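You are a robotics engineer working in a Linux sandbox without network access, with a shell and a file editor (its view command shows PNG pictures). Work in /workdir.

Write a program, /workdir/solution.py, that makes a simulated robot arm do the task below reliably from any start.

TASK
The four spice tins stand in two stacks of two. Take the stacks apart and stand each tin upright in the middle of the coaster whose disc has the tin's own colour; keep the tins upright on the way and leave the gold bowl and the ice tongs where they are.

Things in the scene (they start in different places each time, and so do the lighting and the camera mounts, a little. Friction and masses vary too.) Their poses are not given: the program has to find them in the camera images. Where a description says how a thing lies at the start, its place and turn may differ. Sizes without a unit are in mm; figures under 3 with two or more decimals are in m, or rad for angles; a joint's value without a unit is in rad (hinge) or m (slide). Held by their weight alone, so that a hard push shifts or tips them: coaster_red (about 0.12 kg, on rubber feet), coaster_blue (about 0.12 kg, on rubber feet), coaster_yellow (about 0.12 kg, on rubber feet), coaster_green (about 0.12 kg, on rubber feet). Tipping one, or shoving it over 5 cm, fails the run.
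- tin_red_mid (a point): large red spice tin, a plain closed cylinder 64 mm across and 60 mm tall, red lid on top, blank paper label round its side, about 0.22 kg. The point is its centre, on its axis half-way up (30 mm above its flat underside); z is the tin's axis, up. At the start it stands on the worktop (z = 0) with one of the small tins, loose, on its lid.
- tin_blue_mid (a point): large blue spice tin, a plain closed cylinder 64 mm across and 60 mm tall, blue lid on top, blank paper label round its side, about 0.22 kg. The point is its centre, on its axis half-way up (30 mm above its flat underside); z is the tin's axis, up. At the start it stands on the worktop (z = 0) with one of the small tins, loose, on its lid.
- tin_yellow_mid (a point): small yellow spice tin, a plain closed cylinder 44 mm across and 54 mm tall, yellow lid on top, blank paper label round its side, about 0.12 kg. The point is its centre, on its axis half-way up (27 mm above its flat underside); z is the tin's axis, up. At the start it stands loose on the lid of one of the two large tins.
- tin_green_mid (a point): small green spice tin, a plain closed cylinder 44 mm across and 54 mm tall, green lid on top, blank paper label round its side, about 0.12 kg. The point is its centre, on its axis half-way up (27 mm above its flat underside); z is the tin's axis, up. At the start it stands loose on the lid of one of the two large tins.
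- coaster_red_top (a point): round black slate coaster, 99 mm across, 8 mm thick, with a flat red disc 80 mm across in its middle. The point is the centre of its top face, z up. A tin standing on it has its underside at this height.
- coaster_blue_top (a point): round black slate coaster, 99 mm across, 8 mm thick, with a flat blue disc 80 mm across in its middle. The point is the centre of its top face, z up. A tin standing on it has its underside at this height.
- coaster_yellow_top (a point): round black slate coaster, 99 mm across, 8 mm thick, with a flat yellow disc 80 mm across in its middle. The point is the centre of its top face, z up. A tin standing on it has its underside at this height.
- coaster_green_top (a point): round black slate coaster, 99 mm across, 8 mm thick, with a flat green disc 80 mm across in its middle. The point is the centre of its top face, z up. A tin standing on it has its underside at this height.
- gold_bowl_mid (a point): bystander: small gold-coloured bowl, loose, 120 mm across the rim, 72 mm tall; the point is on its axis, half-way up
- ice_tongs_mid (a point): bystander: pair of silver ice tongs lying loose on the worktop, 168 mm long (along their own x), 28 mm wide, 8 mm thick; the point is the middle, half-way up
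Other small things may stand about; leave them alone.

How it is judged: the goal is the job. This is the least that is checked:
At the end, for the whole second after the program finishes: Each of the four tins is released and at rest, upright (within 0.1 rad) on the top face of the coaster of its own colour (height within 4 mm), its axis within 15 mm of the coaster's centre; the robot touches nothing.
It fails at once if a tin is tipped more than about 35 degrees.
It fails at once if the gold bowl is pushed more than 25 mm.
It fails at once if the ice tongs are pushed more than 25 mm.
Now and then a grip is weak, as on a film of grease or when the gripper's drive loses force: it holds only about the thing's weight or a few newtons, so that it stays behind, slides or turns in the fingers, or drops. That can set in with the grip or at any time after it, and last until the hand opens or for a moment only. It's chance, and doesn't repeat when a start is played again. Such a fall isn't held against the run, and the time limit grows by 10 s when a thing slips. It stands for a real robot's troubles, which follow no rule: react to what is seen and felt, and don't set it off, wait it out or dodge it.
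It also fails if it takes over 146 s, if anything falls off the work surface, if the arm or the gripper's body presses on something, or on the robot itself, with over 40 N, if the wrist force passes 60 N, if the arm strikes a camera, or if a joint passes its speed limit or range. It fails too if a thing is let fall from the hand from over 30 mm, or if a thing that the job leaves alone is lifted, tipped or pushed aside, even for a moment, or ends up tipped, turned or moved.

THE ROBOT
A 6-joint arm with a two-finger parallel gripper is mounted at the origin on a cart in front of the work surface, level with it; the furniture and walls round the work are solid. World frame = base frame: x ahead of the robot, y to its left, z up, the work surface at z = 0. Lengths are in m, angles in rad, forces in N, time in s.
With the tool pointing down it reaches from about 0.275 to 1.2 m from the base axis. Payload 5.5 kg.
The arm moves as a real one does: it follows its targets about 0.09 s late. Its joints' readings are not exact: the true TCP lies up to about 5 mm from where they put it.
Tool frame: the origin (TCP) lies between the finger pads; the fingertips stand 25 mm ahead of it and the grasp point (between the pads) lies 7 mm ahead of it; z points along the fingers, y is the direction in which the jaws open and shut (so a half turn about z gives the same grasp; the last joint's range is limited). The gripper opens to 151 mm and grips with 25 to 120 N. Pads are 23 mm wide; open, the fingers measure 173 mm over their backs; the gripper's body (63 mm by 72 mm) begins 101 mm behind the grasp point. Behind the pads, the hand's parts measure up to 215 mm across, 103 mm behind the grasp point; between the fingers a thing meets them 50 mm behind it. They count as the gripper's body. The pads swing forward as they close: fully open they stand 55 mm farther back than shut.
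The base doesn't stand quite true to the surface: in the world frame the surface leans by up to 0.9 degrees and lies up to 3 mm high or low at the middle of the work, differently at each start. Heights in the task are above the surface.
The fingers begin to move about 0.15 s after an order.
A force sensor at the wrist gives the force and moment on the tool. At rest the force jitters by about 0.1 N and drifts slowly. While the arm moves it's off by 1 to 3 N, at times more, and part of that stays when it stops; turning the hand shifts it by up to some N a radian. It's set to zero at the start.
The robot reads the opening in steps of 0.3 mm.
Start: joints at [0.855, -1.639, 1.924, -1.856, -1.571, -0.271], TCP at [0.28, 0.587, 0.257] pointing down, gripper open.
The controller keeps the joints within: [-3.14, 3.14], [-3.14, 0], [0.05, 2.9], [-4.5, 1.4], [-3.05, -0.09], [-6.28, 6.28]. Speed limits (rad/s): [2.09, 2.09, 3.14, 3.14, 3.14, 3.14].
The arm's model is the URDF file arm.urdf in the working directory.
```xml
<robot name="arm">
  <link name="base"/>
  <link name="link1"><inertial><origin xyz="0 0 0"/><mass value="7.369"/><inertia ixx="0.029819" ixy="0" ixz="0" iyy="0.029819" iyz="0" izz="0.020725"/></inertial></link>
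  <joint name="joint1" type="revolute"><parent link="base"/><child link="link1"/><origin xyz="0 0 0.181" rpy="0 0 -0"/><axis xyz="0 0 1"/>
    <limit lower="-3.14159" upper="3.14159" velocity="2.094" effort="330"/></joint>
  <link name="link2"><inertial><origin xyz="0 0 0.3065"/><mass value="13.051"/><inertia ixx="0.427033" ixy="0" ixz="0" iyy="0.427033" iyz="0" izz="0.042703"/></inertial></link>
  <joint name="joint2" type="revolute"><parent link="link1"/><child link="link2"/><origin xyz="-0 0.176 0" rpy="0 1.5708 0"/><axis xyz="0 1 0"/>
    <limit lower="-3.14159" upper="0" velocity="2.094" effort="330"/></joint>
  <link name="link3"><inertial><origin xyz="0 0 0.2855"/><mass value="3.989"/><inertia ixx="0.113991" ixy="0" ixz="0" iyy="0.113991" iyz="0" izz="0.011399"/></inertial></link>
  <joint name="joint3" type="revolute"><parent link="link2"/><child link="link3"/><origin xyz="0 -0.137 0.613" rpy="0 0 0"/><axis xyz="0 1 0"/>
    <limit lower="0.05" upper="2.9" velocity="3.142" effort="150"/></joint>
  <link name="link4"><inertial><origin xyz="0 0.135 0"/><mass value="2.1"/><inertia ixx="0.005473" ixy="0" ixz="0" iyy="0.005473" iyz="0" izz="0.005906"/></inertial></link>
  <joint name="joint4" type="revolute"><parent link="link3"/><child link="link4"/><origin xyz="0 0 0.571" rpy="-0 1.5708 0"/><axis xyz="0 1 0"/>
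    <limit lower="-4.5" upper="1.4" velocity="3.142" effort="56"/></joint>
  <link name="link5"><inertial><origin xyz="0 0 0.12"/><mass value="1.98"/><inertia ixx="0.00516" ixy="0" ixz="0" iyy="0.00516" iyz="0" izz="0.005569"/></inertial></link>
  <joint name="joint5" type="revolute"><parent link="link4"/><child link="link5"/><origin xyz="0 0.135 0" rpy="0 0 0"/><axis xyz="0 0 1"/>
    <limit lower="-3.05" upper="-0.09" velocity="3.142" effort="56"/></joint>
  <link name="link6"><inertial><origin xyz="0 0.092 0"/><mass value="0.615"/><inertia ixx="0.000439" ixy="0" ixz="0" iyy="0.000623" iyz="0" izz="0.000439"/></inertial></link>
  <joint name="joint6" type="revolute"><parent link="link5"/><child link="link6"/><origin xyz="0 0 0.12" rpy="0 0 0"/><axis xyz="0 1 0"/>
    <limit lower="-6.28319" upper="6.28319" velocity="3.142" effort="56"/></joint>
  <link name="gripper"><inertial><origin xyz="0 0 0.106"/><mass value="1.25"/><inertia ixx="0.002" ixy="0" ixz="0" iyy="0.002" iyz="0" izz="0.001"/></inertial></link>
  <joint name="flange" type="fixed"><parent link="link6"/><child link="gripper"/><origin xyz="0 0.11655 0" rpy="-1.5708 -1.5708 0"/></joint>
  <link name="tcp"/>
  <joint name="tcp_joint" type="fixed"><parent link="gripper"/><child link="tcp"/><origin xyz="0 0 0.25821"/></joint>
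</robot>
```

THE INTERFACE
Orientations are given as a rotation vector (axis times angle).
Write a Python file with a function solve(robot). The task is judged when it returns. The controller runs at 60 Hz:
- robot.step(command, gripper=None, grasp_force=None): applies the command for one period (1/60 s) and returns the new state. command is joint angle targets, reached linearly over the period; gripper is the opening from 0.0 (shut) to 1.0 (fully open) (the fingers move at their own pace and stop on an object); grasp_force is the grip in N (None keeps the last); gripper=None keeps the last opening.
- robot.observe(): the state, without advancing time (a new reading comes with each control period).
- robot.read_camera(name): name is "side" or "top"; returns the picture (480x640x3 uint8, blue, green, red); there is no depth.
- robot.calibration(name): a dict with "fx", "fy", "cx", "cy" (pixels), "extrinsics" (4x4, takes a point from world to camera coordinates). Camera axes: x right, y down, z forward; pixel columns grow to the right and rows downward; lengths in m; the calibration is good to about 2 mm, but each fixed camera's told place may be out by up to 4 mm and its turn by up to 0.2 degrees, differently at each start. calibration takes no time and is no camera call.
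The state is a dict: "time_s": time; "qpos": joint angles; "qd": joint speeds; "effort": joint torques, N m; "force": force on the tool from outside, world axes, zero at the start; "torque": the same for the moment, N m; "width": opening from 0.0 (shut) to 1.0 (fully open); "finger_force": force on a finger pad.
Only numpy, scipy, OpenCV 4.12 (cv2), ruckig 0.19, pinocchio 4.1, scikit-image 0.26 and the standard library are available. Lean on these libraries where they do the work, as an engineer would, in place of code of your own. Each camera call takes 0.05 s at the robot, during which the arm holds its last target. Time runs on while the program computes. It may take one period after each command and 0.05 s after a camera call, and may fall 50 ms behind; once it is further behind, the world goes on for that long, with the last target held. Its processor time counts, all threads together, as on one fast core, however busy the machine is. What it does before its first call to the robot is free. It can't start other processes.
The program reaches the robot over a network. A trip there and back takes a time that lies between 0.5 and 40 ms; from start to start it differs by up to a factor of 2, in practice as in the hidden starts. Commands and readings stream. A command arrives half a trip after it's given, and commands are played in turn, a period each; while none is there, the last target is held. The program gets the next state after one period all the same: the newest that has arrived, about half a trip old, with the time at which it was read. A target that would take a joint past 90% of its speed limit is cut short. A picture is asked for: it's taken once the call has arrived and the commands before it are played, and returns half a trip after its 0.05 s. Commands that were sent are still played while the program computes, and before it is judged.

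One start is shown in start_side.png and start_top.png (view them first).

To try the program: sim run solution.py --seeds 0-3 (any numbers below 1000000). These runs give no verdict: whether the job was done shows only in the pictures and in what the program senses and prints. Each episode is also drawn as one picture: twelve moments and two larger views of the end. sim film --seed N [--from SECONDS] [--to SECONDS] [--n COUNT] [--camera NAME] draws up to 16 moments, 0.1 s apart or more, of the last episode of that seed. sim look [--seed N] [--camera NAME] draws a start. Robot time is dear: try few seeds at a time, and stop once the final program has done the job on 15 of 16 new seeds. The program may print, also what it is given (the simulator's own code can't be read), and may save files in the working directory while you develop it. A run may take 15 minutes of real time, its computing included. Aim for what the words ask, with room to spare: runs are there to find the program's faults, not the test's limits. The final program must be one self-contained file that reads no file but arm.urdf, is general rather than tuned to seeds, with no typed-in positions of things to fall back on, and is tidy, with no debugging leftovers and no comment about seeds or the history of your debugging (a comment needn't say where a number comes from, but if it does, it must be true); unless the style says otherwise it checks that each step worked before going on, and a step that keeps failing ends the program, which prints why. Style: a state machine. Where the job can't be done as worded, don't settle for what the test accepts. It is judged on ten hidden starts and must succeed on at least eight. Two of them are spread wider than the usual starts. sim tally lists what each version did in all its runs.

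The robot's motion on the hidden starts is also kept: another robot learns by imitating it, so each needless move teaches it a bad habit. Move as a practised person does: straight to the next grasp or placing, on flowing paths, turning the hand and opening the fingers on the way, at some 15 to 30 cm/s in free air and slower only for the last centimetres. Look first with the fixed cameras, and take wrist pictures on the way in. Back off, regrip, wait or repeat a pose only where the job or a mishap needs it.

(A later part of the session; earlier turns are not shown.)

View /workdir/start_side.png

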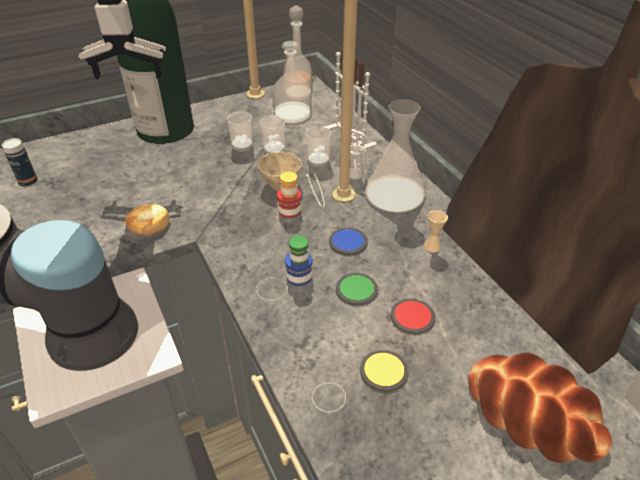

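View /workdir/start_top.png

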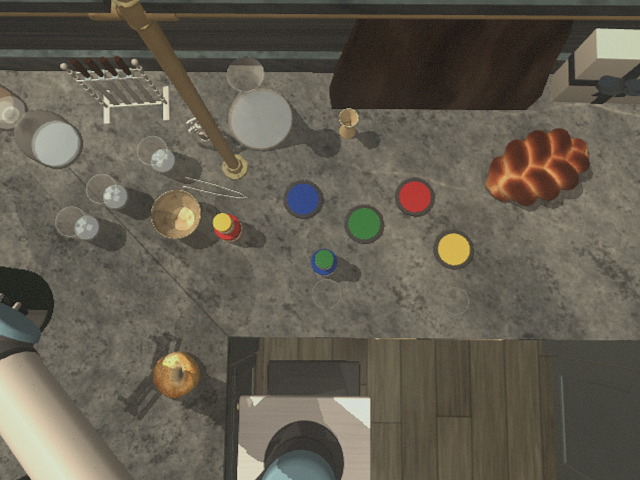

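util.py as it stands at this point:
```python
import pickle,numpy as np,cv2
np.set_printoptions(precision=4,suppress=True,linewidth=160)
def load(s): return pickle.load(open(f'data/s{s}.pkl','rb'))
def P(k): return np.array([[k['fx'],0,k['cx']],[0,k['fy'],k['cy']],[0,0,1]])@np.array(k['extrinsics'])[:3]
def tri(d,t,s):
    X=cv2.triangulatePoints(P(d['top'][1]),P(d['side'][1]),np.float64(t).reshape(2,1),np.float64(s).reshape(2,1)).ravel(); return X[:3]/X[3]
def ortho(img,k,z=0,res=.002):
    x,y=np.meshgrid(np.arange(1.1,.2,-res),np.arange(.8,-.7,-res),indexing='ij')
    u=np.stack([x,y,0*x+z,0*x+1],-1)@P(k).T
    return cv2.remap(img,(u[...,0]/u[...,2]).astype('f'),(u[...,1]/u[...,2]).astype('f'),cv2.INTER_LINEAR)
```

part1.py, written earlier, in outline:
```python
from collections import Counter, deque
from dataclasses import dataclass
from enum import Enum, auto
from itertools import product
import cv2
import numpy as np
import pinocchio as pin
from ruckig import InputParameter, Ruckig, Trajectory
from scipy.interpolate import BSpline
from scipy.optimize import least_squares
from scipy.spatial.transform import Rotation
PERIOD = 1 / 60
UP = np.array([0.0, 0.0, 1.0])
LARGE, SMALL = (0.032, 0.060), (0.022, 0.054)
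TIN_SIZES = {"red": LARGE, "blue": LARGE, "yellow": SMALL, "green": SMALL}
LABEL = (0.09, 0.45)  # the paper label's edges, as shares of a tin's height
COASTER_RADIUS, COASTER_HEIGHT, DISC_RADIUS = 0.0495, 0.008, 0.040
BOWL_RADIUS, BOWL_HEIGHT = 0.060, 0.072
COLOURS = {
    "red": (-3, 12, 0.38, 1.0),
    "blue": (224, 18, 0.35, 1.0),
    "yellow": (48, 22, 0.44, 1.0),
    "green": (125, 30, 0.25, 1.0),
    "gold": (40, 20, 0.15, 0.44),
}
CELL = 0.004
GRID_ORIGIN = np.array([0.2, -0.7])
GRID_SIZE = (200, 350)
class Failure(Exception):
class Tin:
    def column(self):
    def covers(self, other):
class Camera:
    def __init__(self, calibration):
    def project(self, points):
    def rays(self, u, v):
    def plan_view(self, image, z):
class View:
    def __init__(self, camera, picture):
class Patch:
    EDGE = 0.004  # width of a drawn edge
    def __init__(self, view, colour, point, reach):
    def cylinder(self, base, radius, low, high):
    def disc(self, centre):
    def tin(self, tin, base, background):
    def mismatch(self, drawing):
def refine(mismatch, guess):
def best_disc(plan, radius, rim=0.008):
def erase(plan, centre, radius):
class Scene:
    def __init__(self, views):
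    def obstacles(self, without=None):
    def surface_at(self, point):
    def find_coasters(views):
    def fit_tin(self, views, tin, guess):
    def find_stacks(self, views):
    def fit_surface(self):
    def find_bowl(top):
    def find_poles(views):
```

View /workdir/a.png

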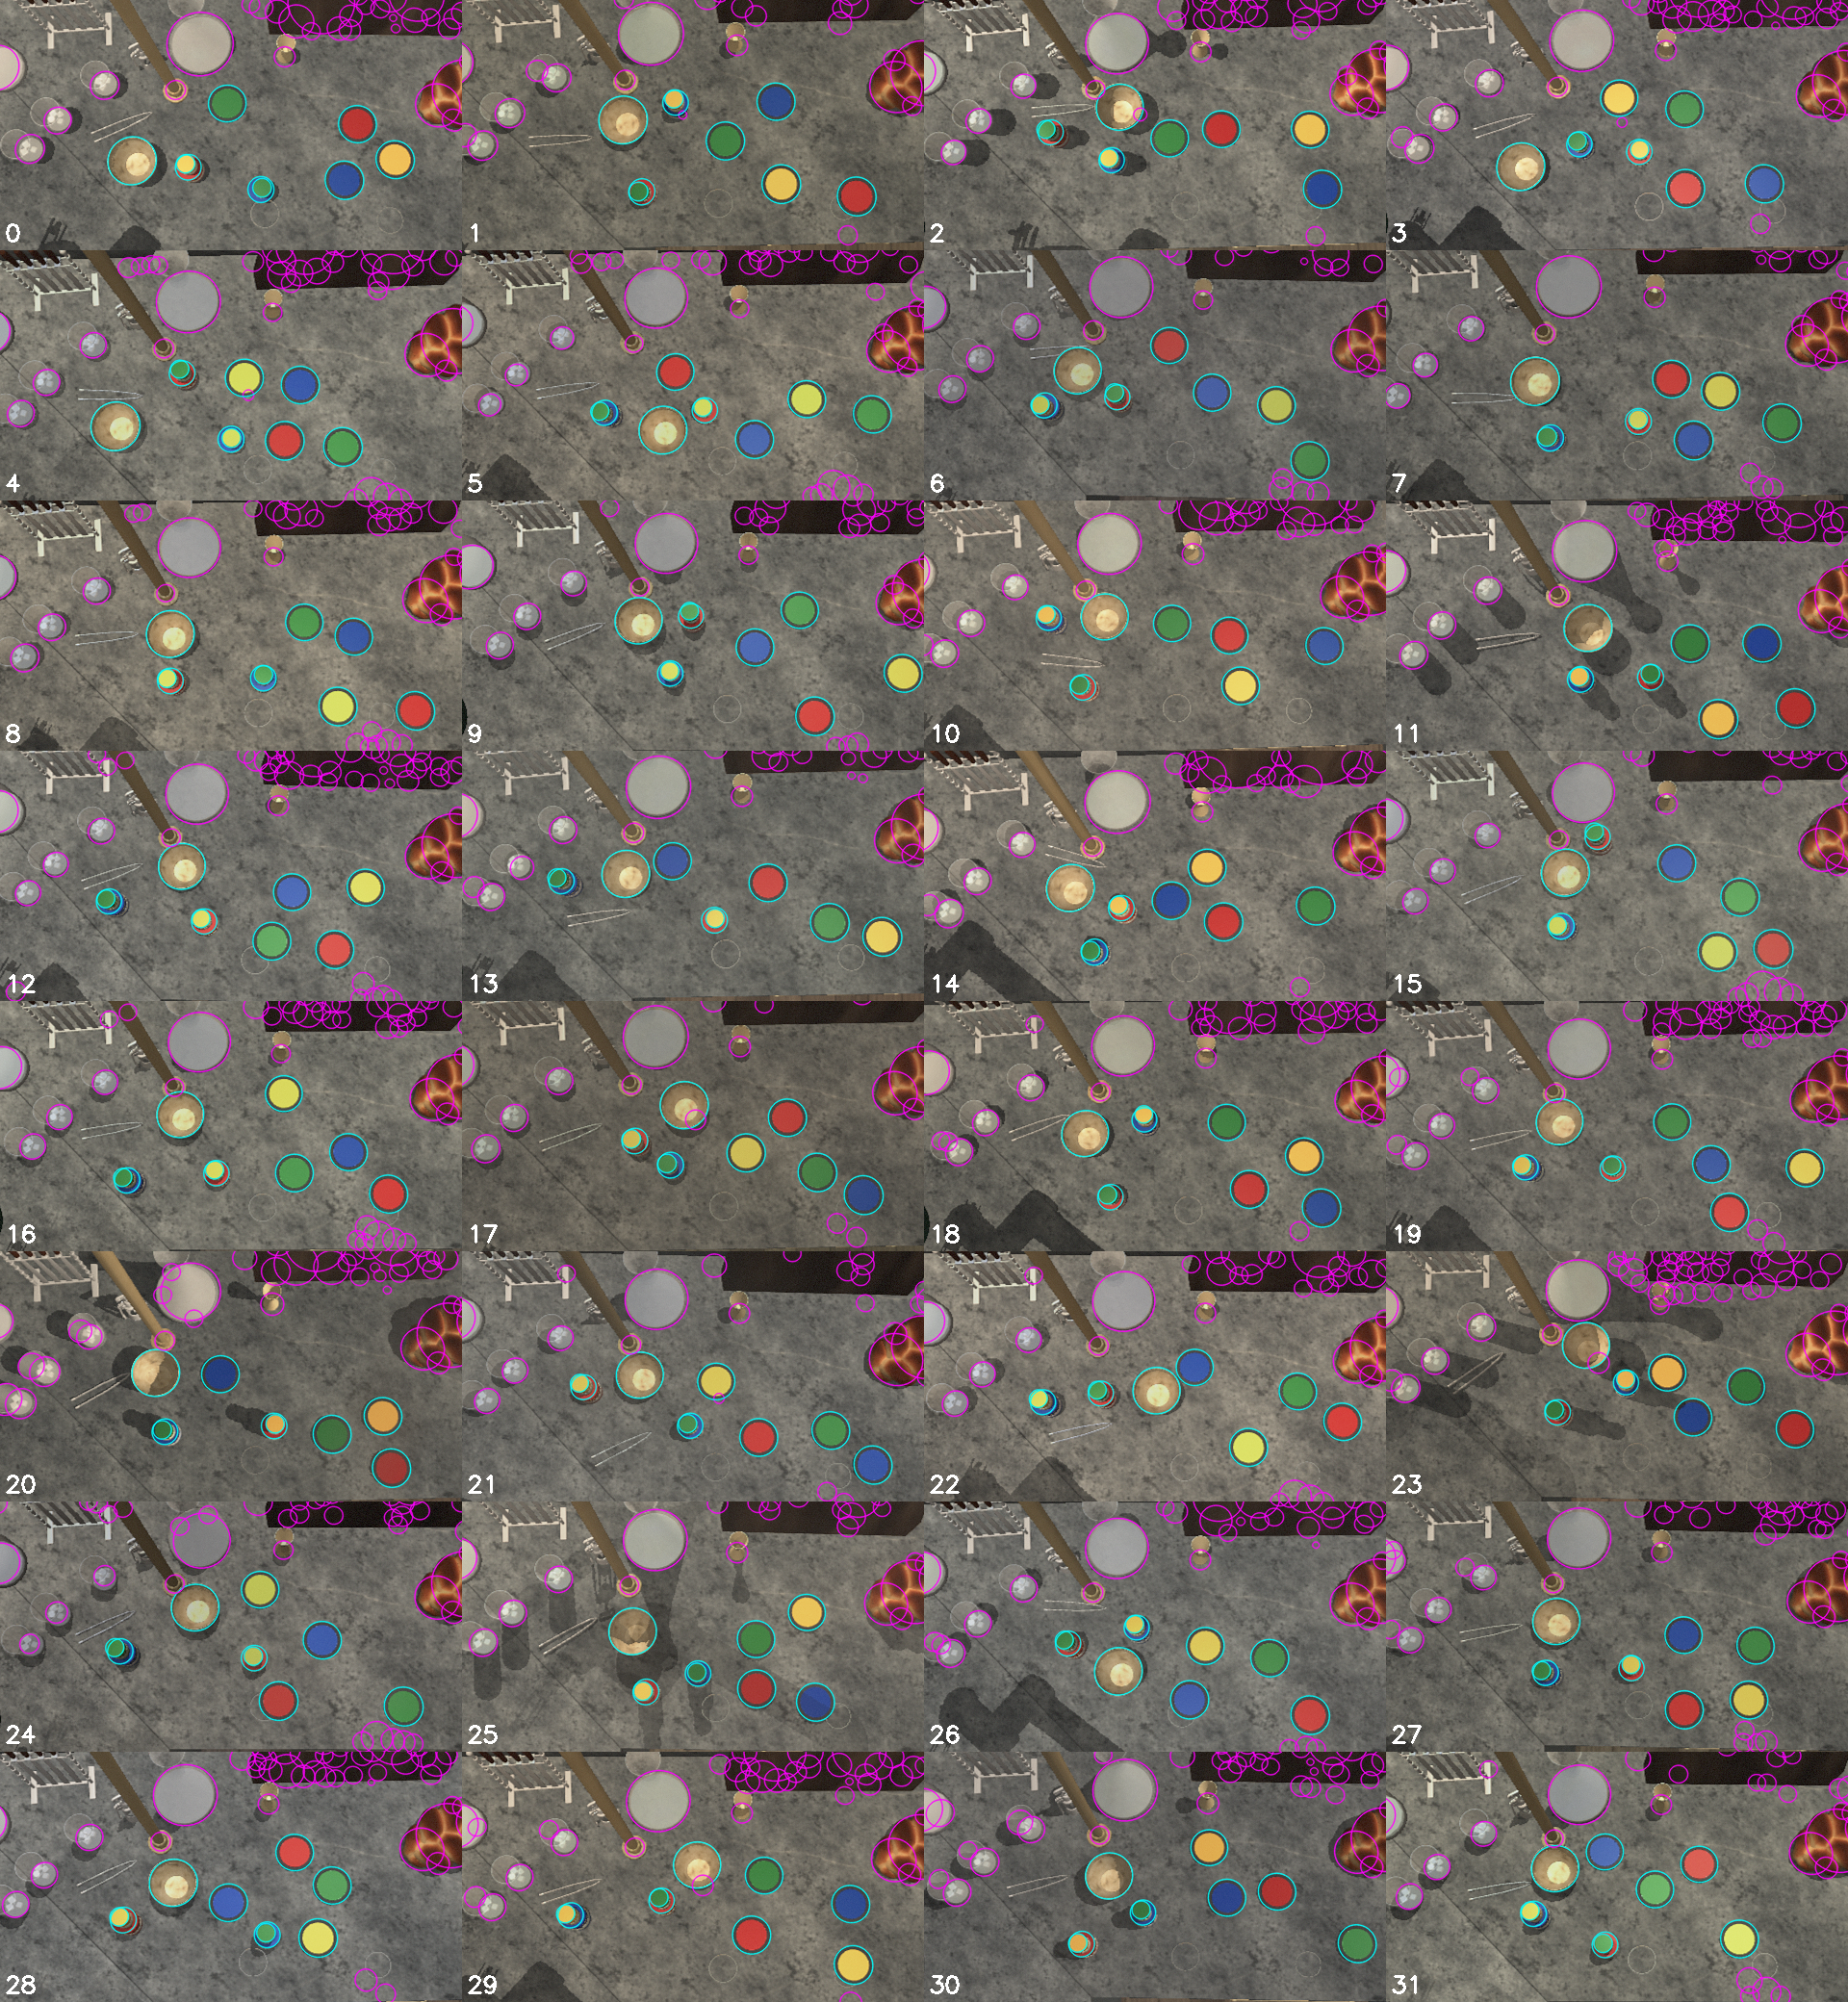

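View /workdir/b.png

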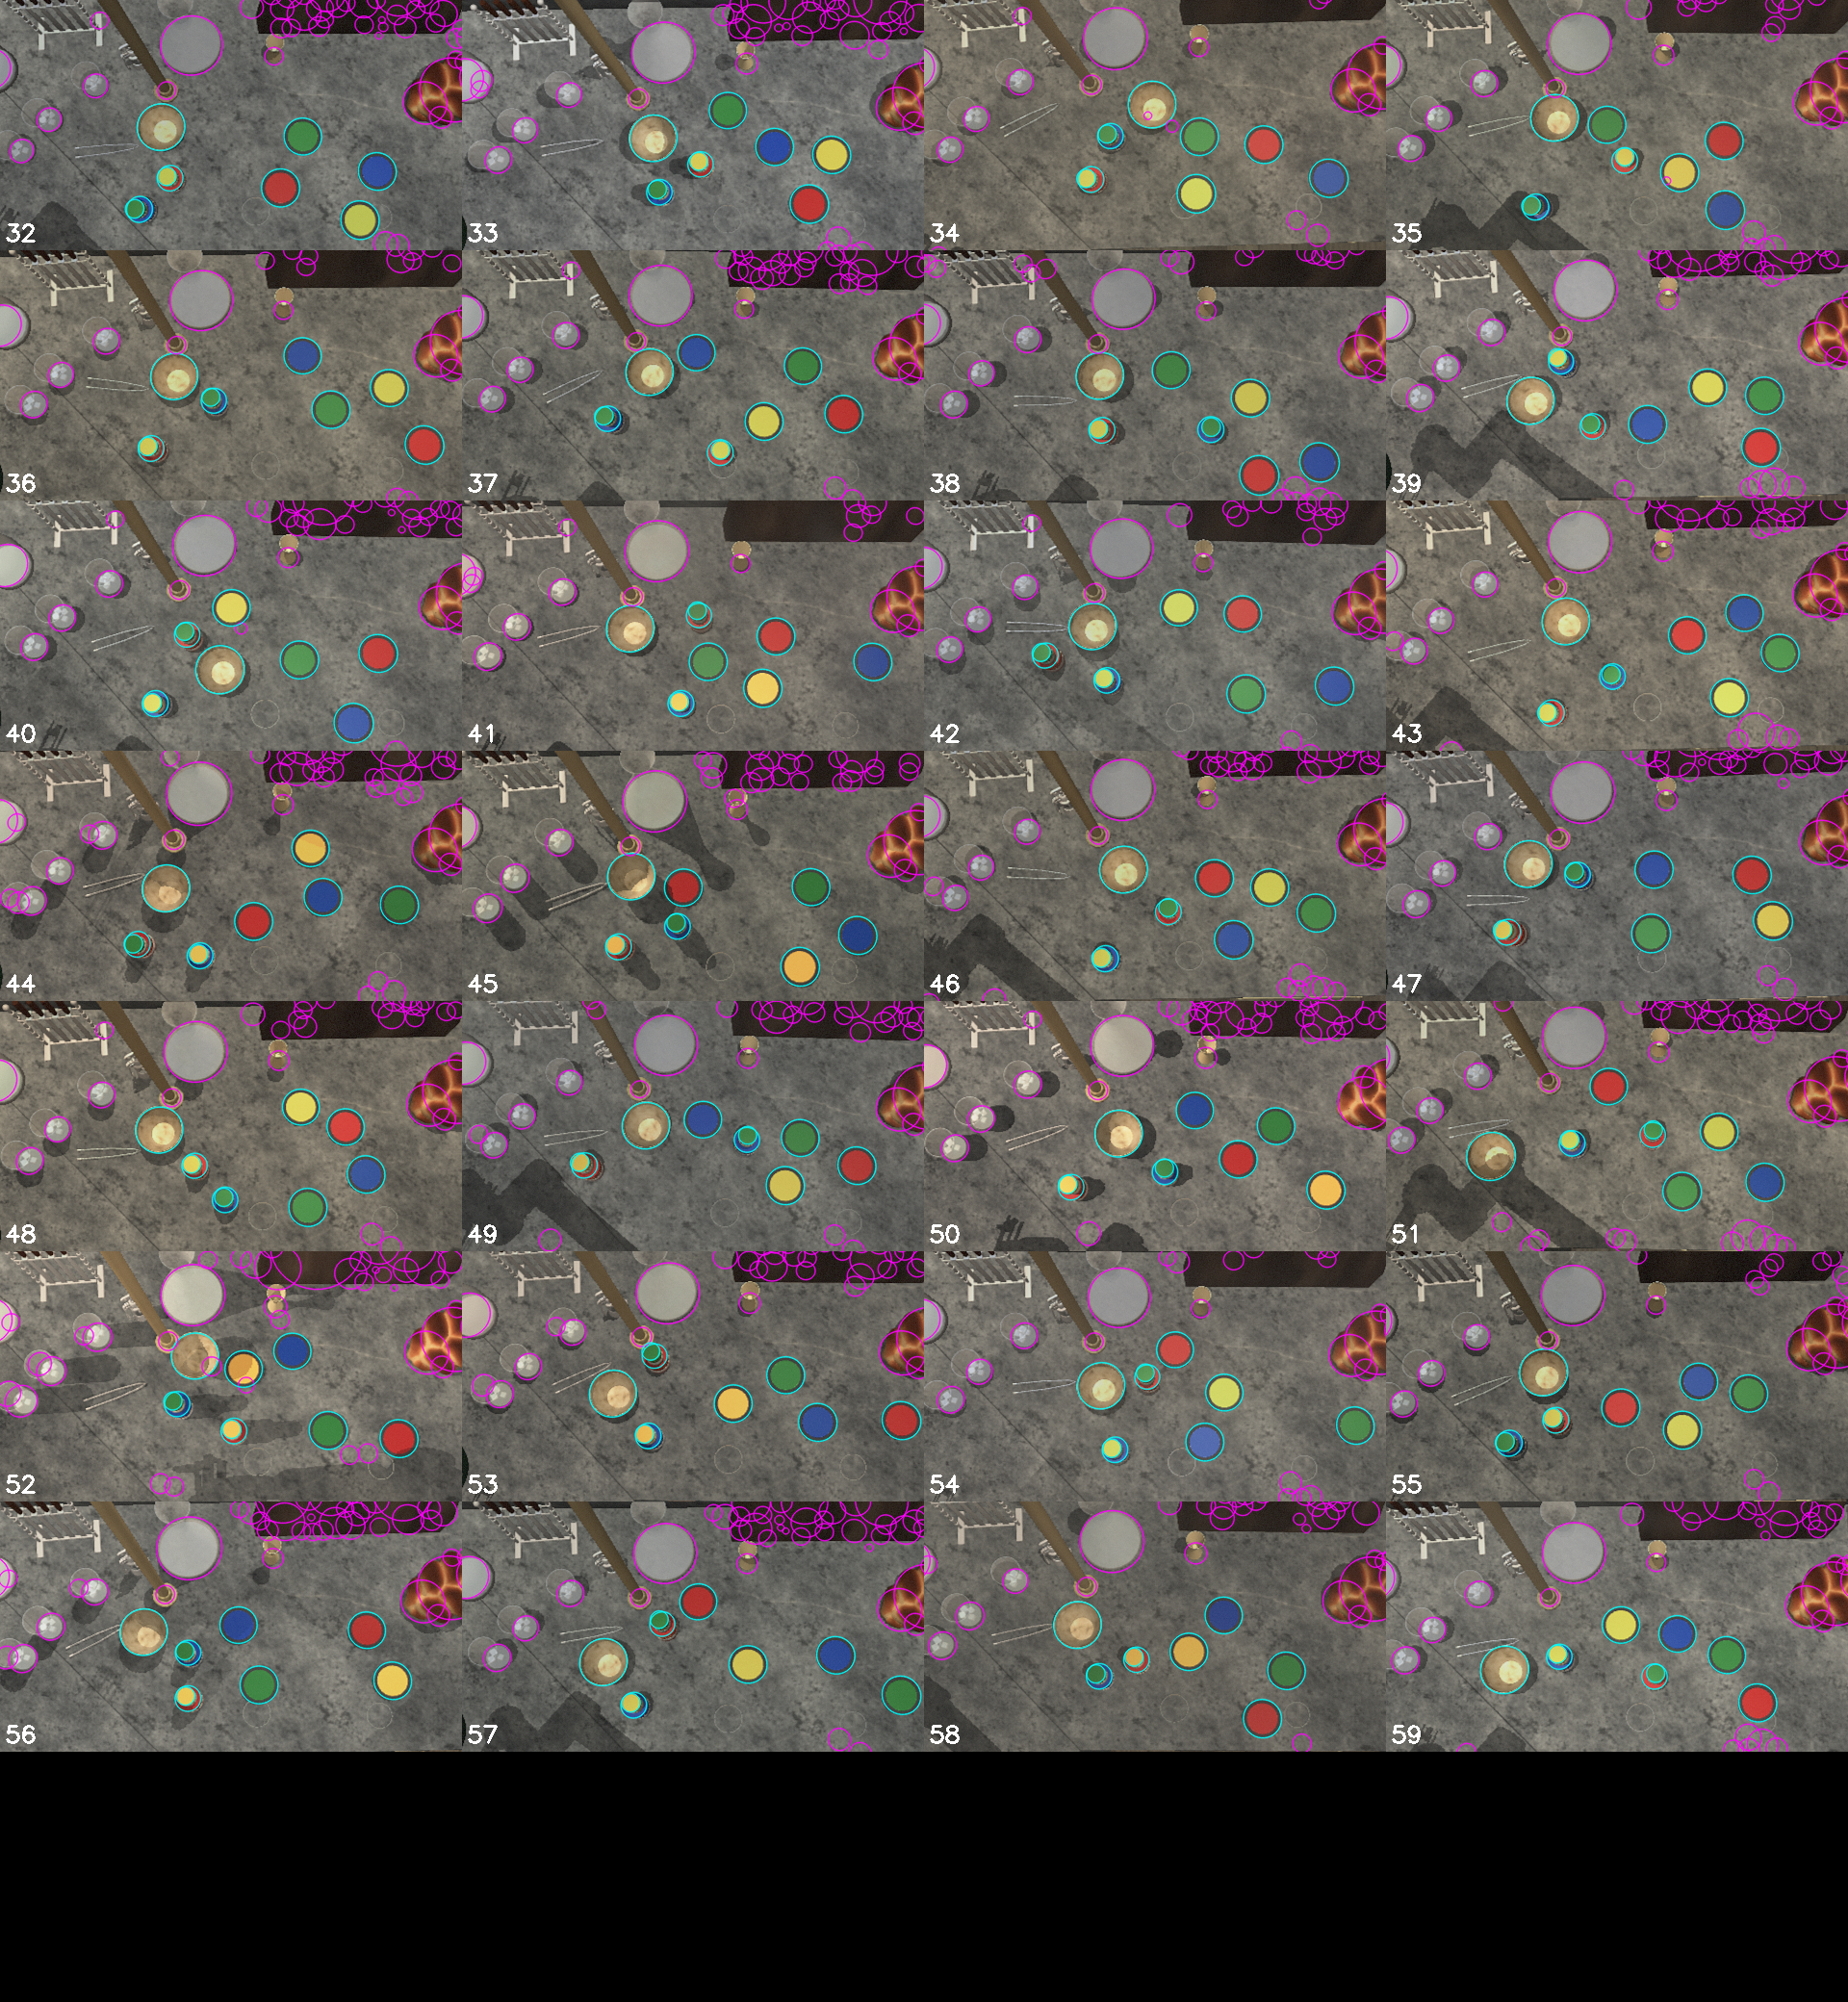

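```bash
cd /workdir; cat > tprof.py <<'E'
from util import *
from part1 import *
prof={c:[] for c in TIN_SIZES};R=[]
zs=np.arange(-4,66,2)/1000
for s in range(60):
    d=load(s);V=[View(Camera(d[c][1]),d[c][0]) for c in ('top','side')];sc=Scene(V)
    for t in sc.tins:
        n=V[1].camera.centre-t.base;n[2]=0;n/=np.linalg.norm(n)
        u=np.rint(V[1].camera.project(t.base+n*t.radius+zs[:,None]*UP)).astype(int)
        prof[t.colour].append(V[1].masks[t.colour][u[:,1],u[:,0]])
    if s in (5,6,10,12,13,22):
        L=[]
        for t in sc.tins[2:]:
            for v,c in zip(V,('top','side')):
                u,w=v.camera.project(t.base).astype(int);sl=np.s_[w-30:w+30,u-22:u+22]
                m=np.zeros_like(d[c][0])
                for k,col in zip(COLOURS,[(0,0,255),(255,0,0),(0,255,255),(0,255,0),(60,90,120)]):m[v.masks[k]]=col
                L+=[d[c][0][sl],m[sl]]
        R.append(np.hstack(L))
cv2.imwrite('a.png',cv2.resize(np.vstack(R),None,fx=5,fy=5,interpolation=0))
print((zs*1000).astype(int))
for c in prof:print(c,(np.mean(prof[c],0)*99).astype(int))
E
python3 tprof.py
```

View /workdir/a.png

```text
[-4 -2  0  2  4  6  8 10 12 14 16 18 20 22 24 26 28 30 32 34 36 38 40 42 44 46 48 50 52 54 56 58 60 62 64]
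red [ 0 19 67 87 89 66 26  3  0  0  0  0  0  0  0  4 26 80 95 97 95 84 37  8 13 62 92 99 99 99 99 99 99 82 66]
blue [ 9 39 75 92 84 44  3  0  0  0  0  0  0  0  0  4 31 72 99 99 94 61 21  1 31 67 99 99 99 99 99 99 95 85 62]
yellow [ 0  3 51 90 99 80 23  1  0  0  0  0  0  0  0 31 79 99 99 99 99 99 99 99 99 99 99 99 99 99 97 99 99 99 99]
green [ 0  0 29 77 87 56  9  0  0  0  0  0  0  0  0 28 77 95 94 59 13  6 51 89 99 99 99 99 99 99 99 99 99 99 99]
```

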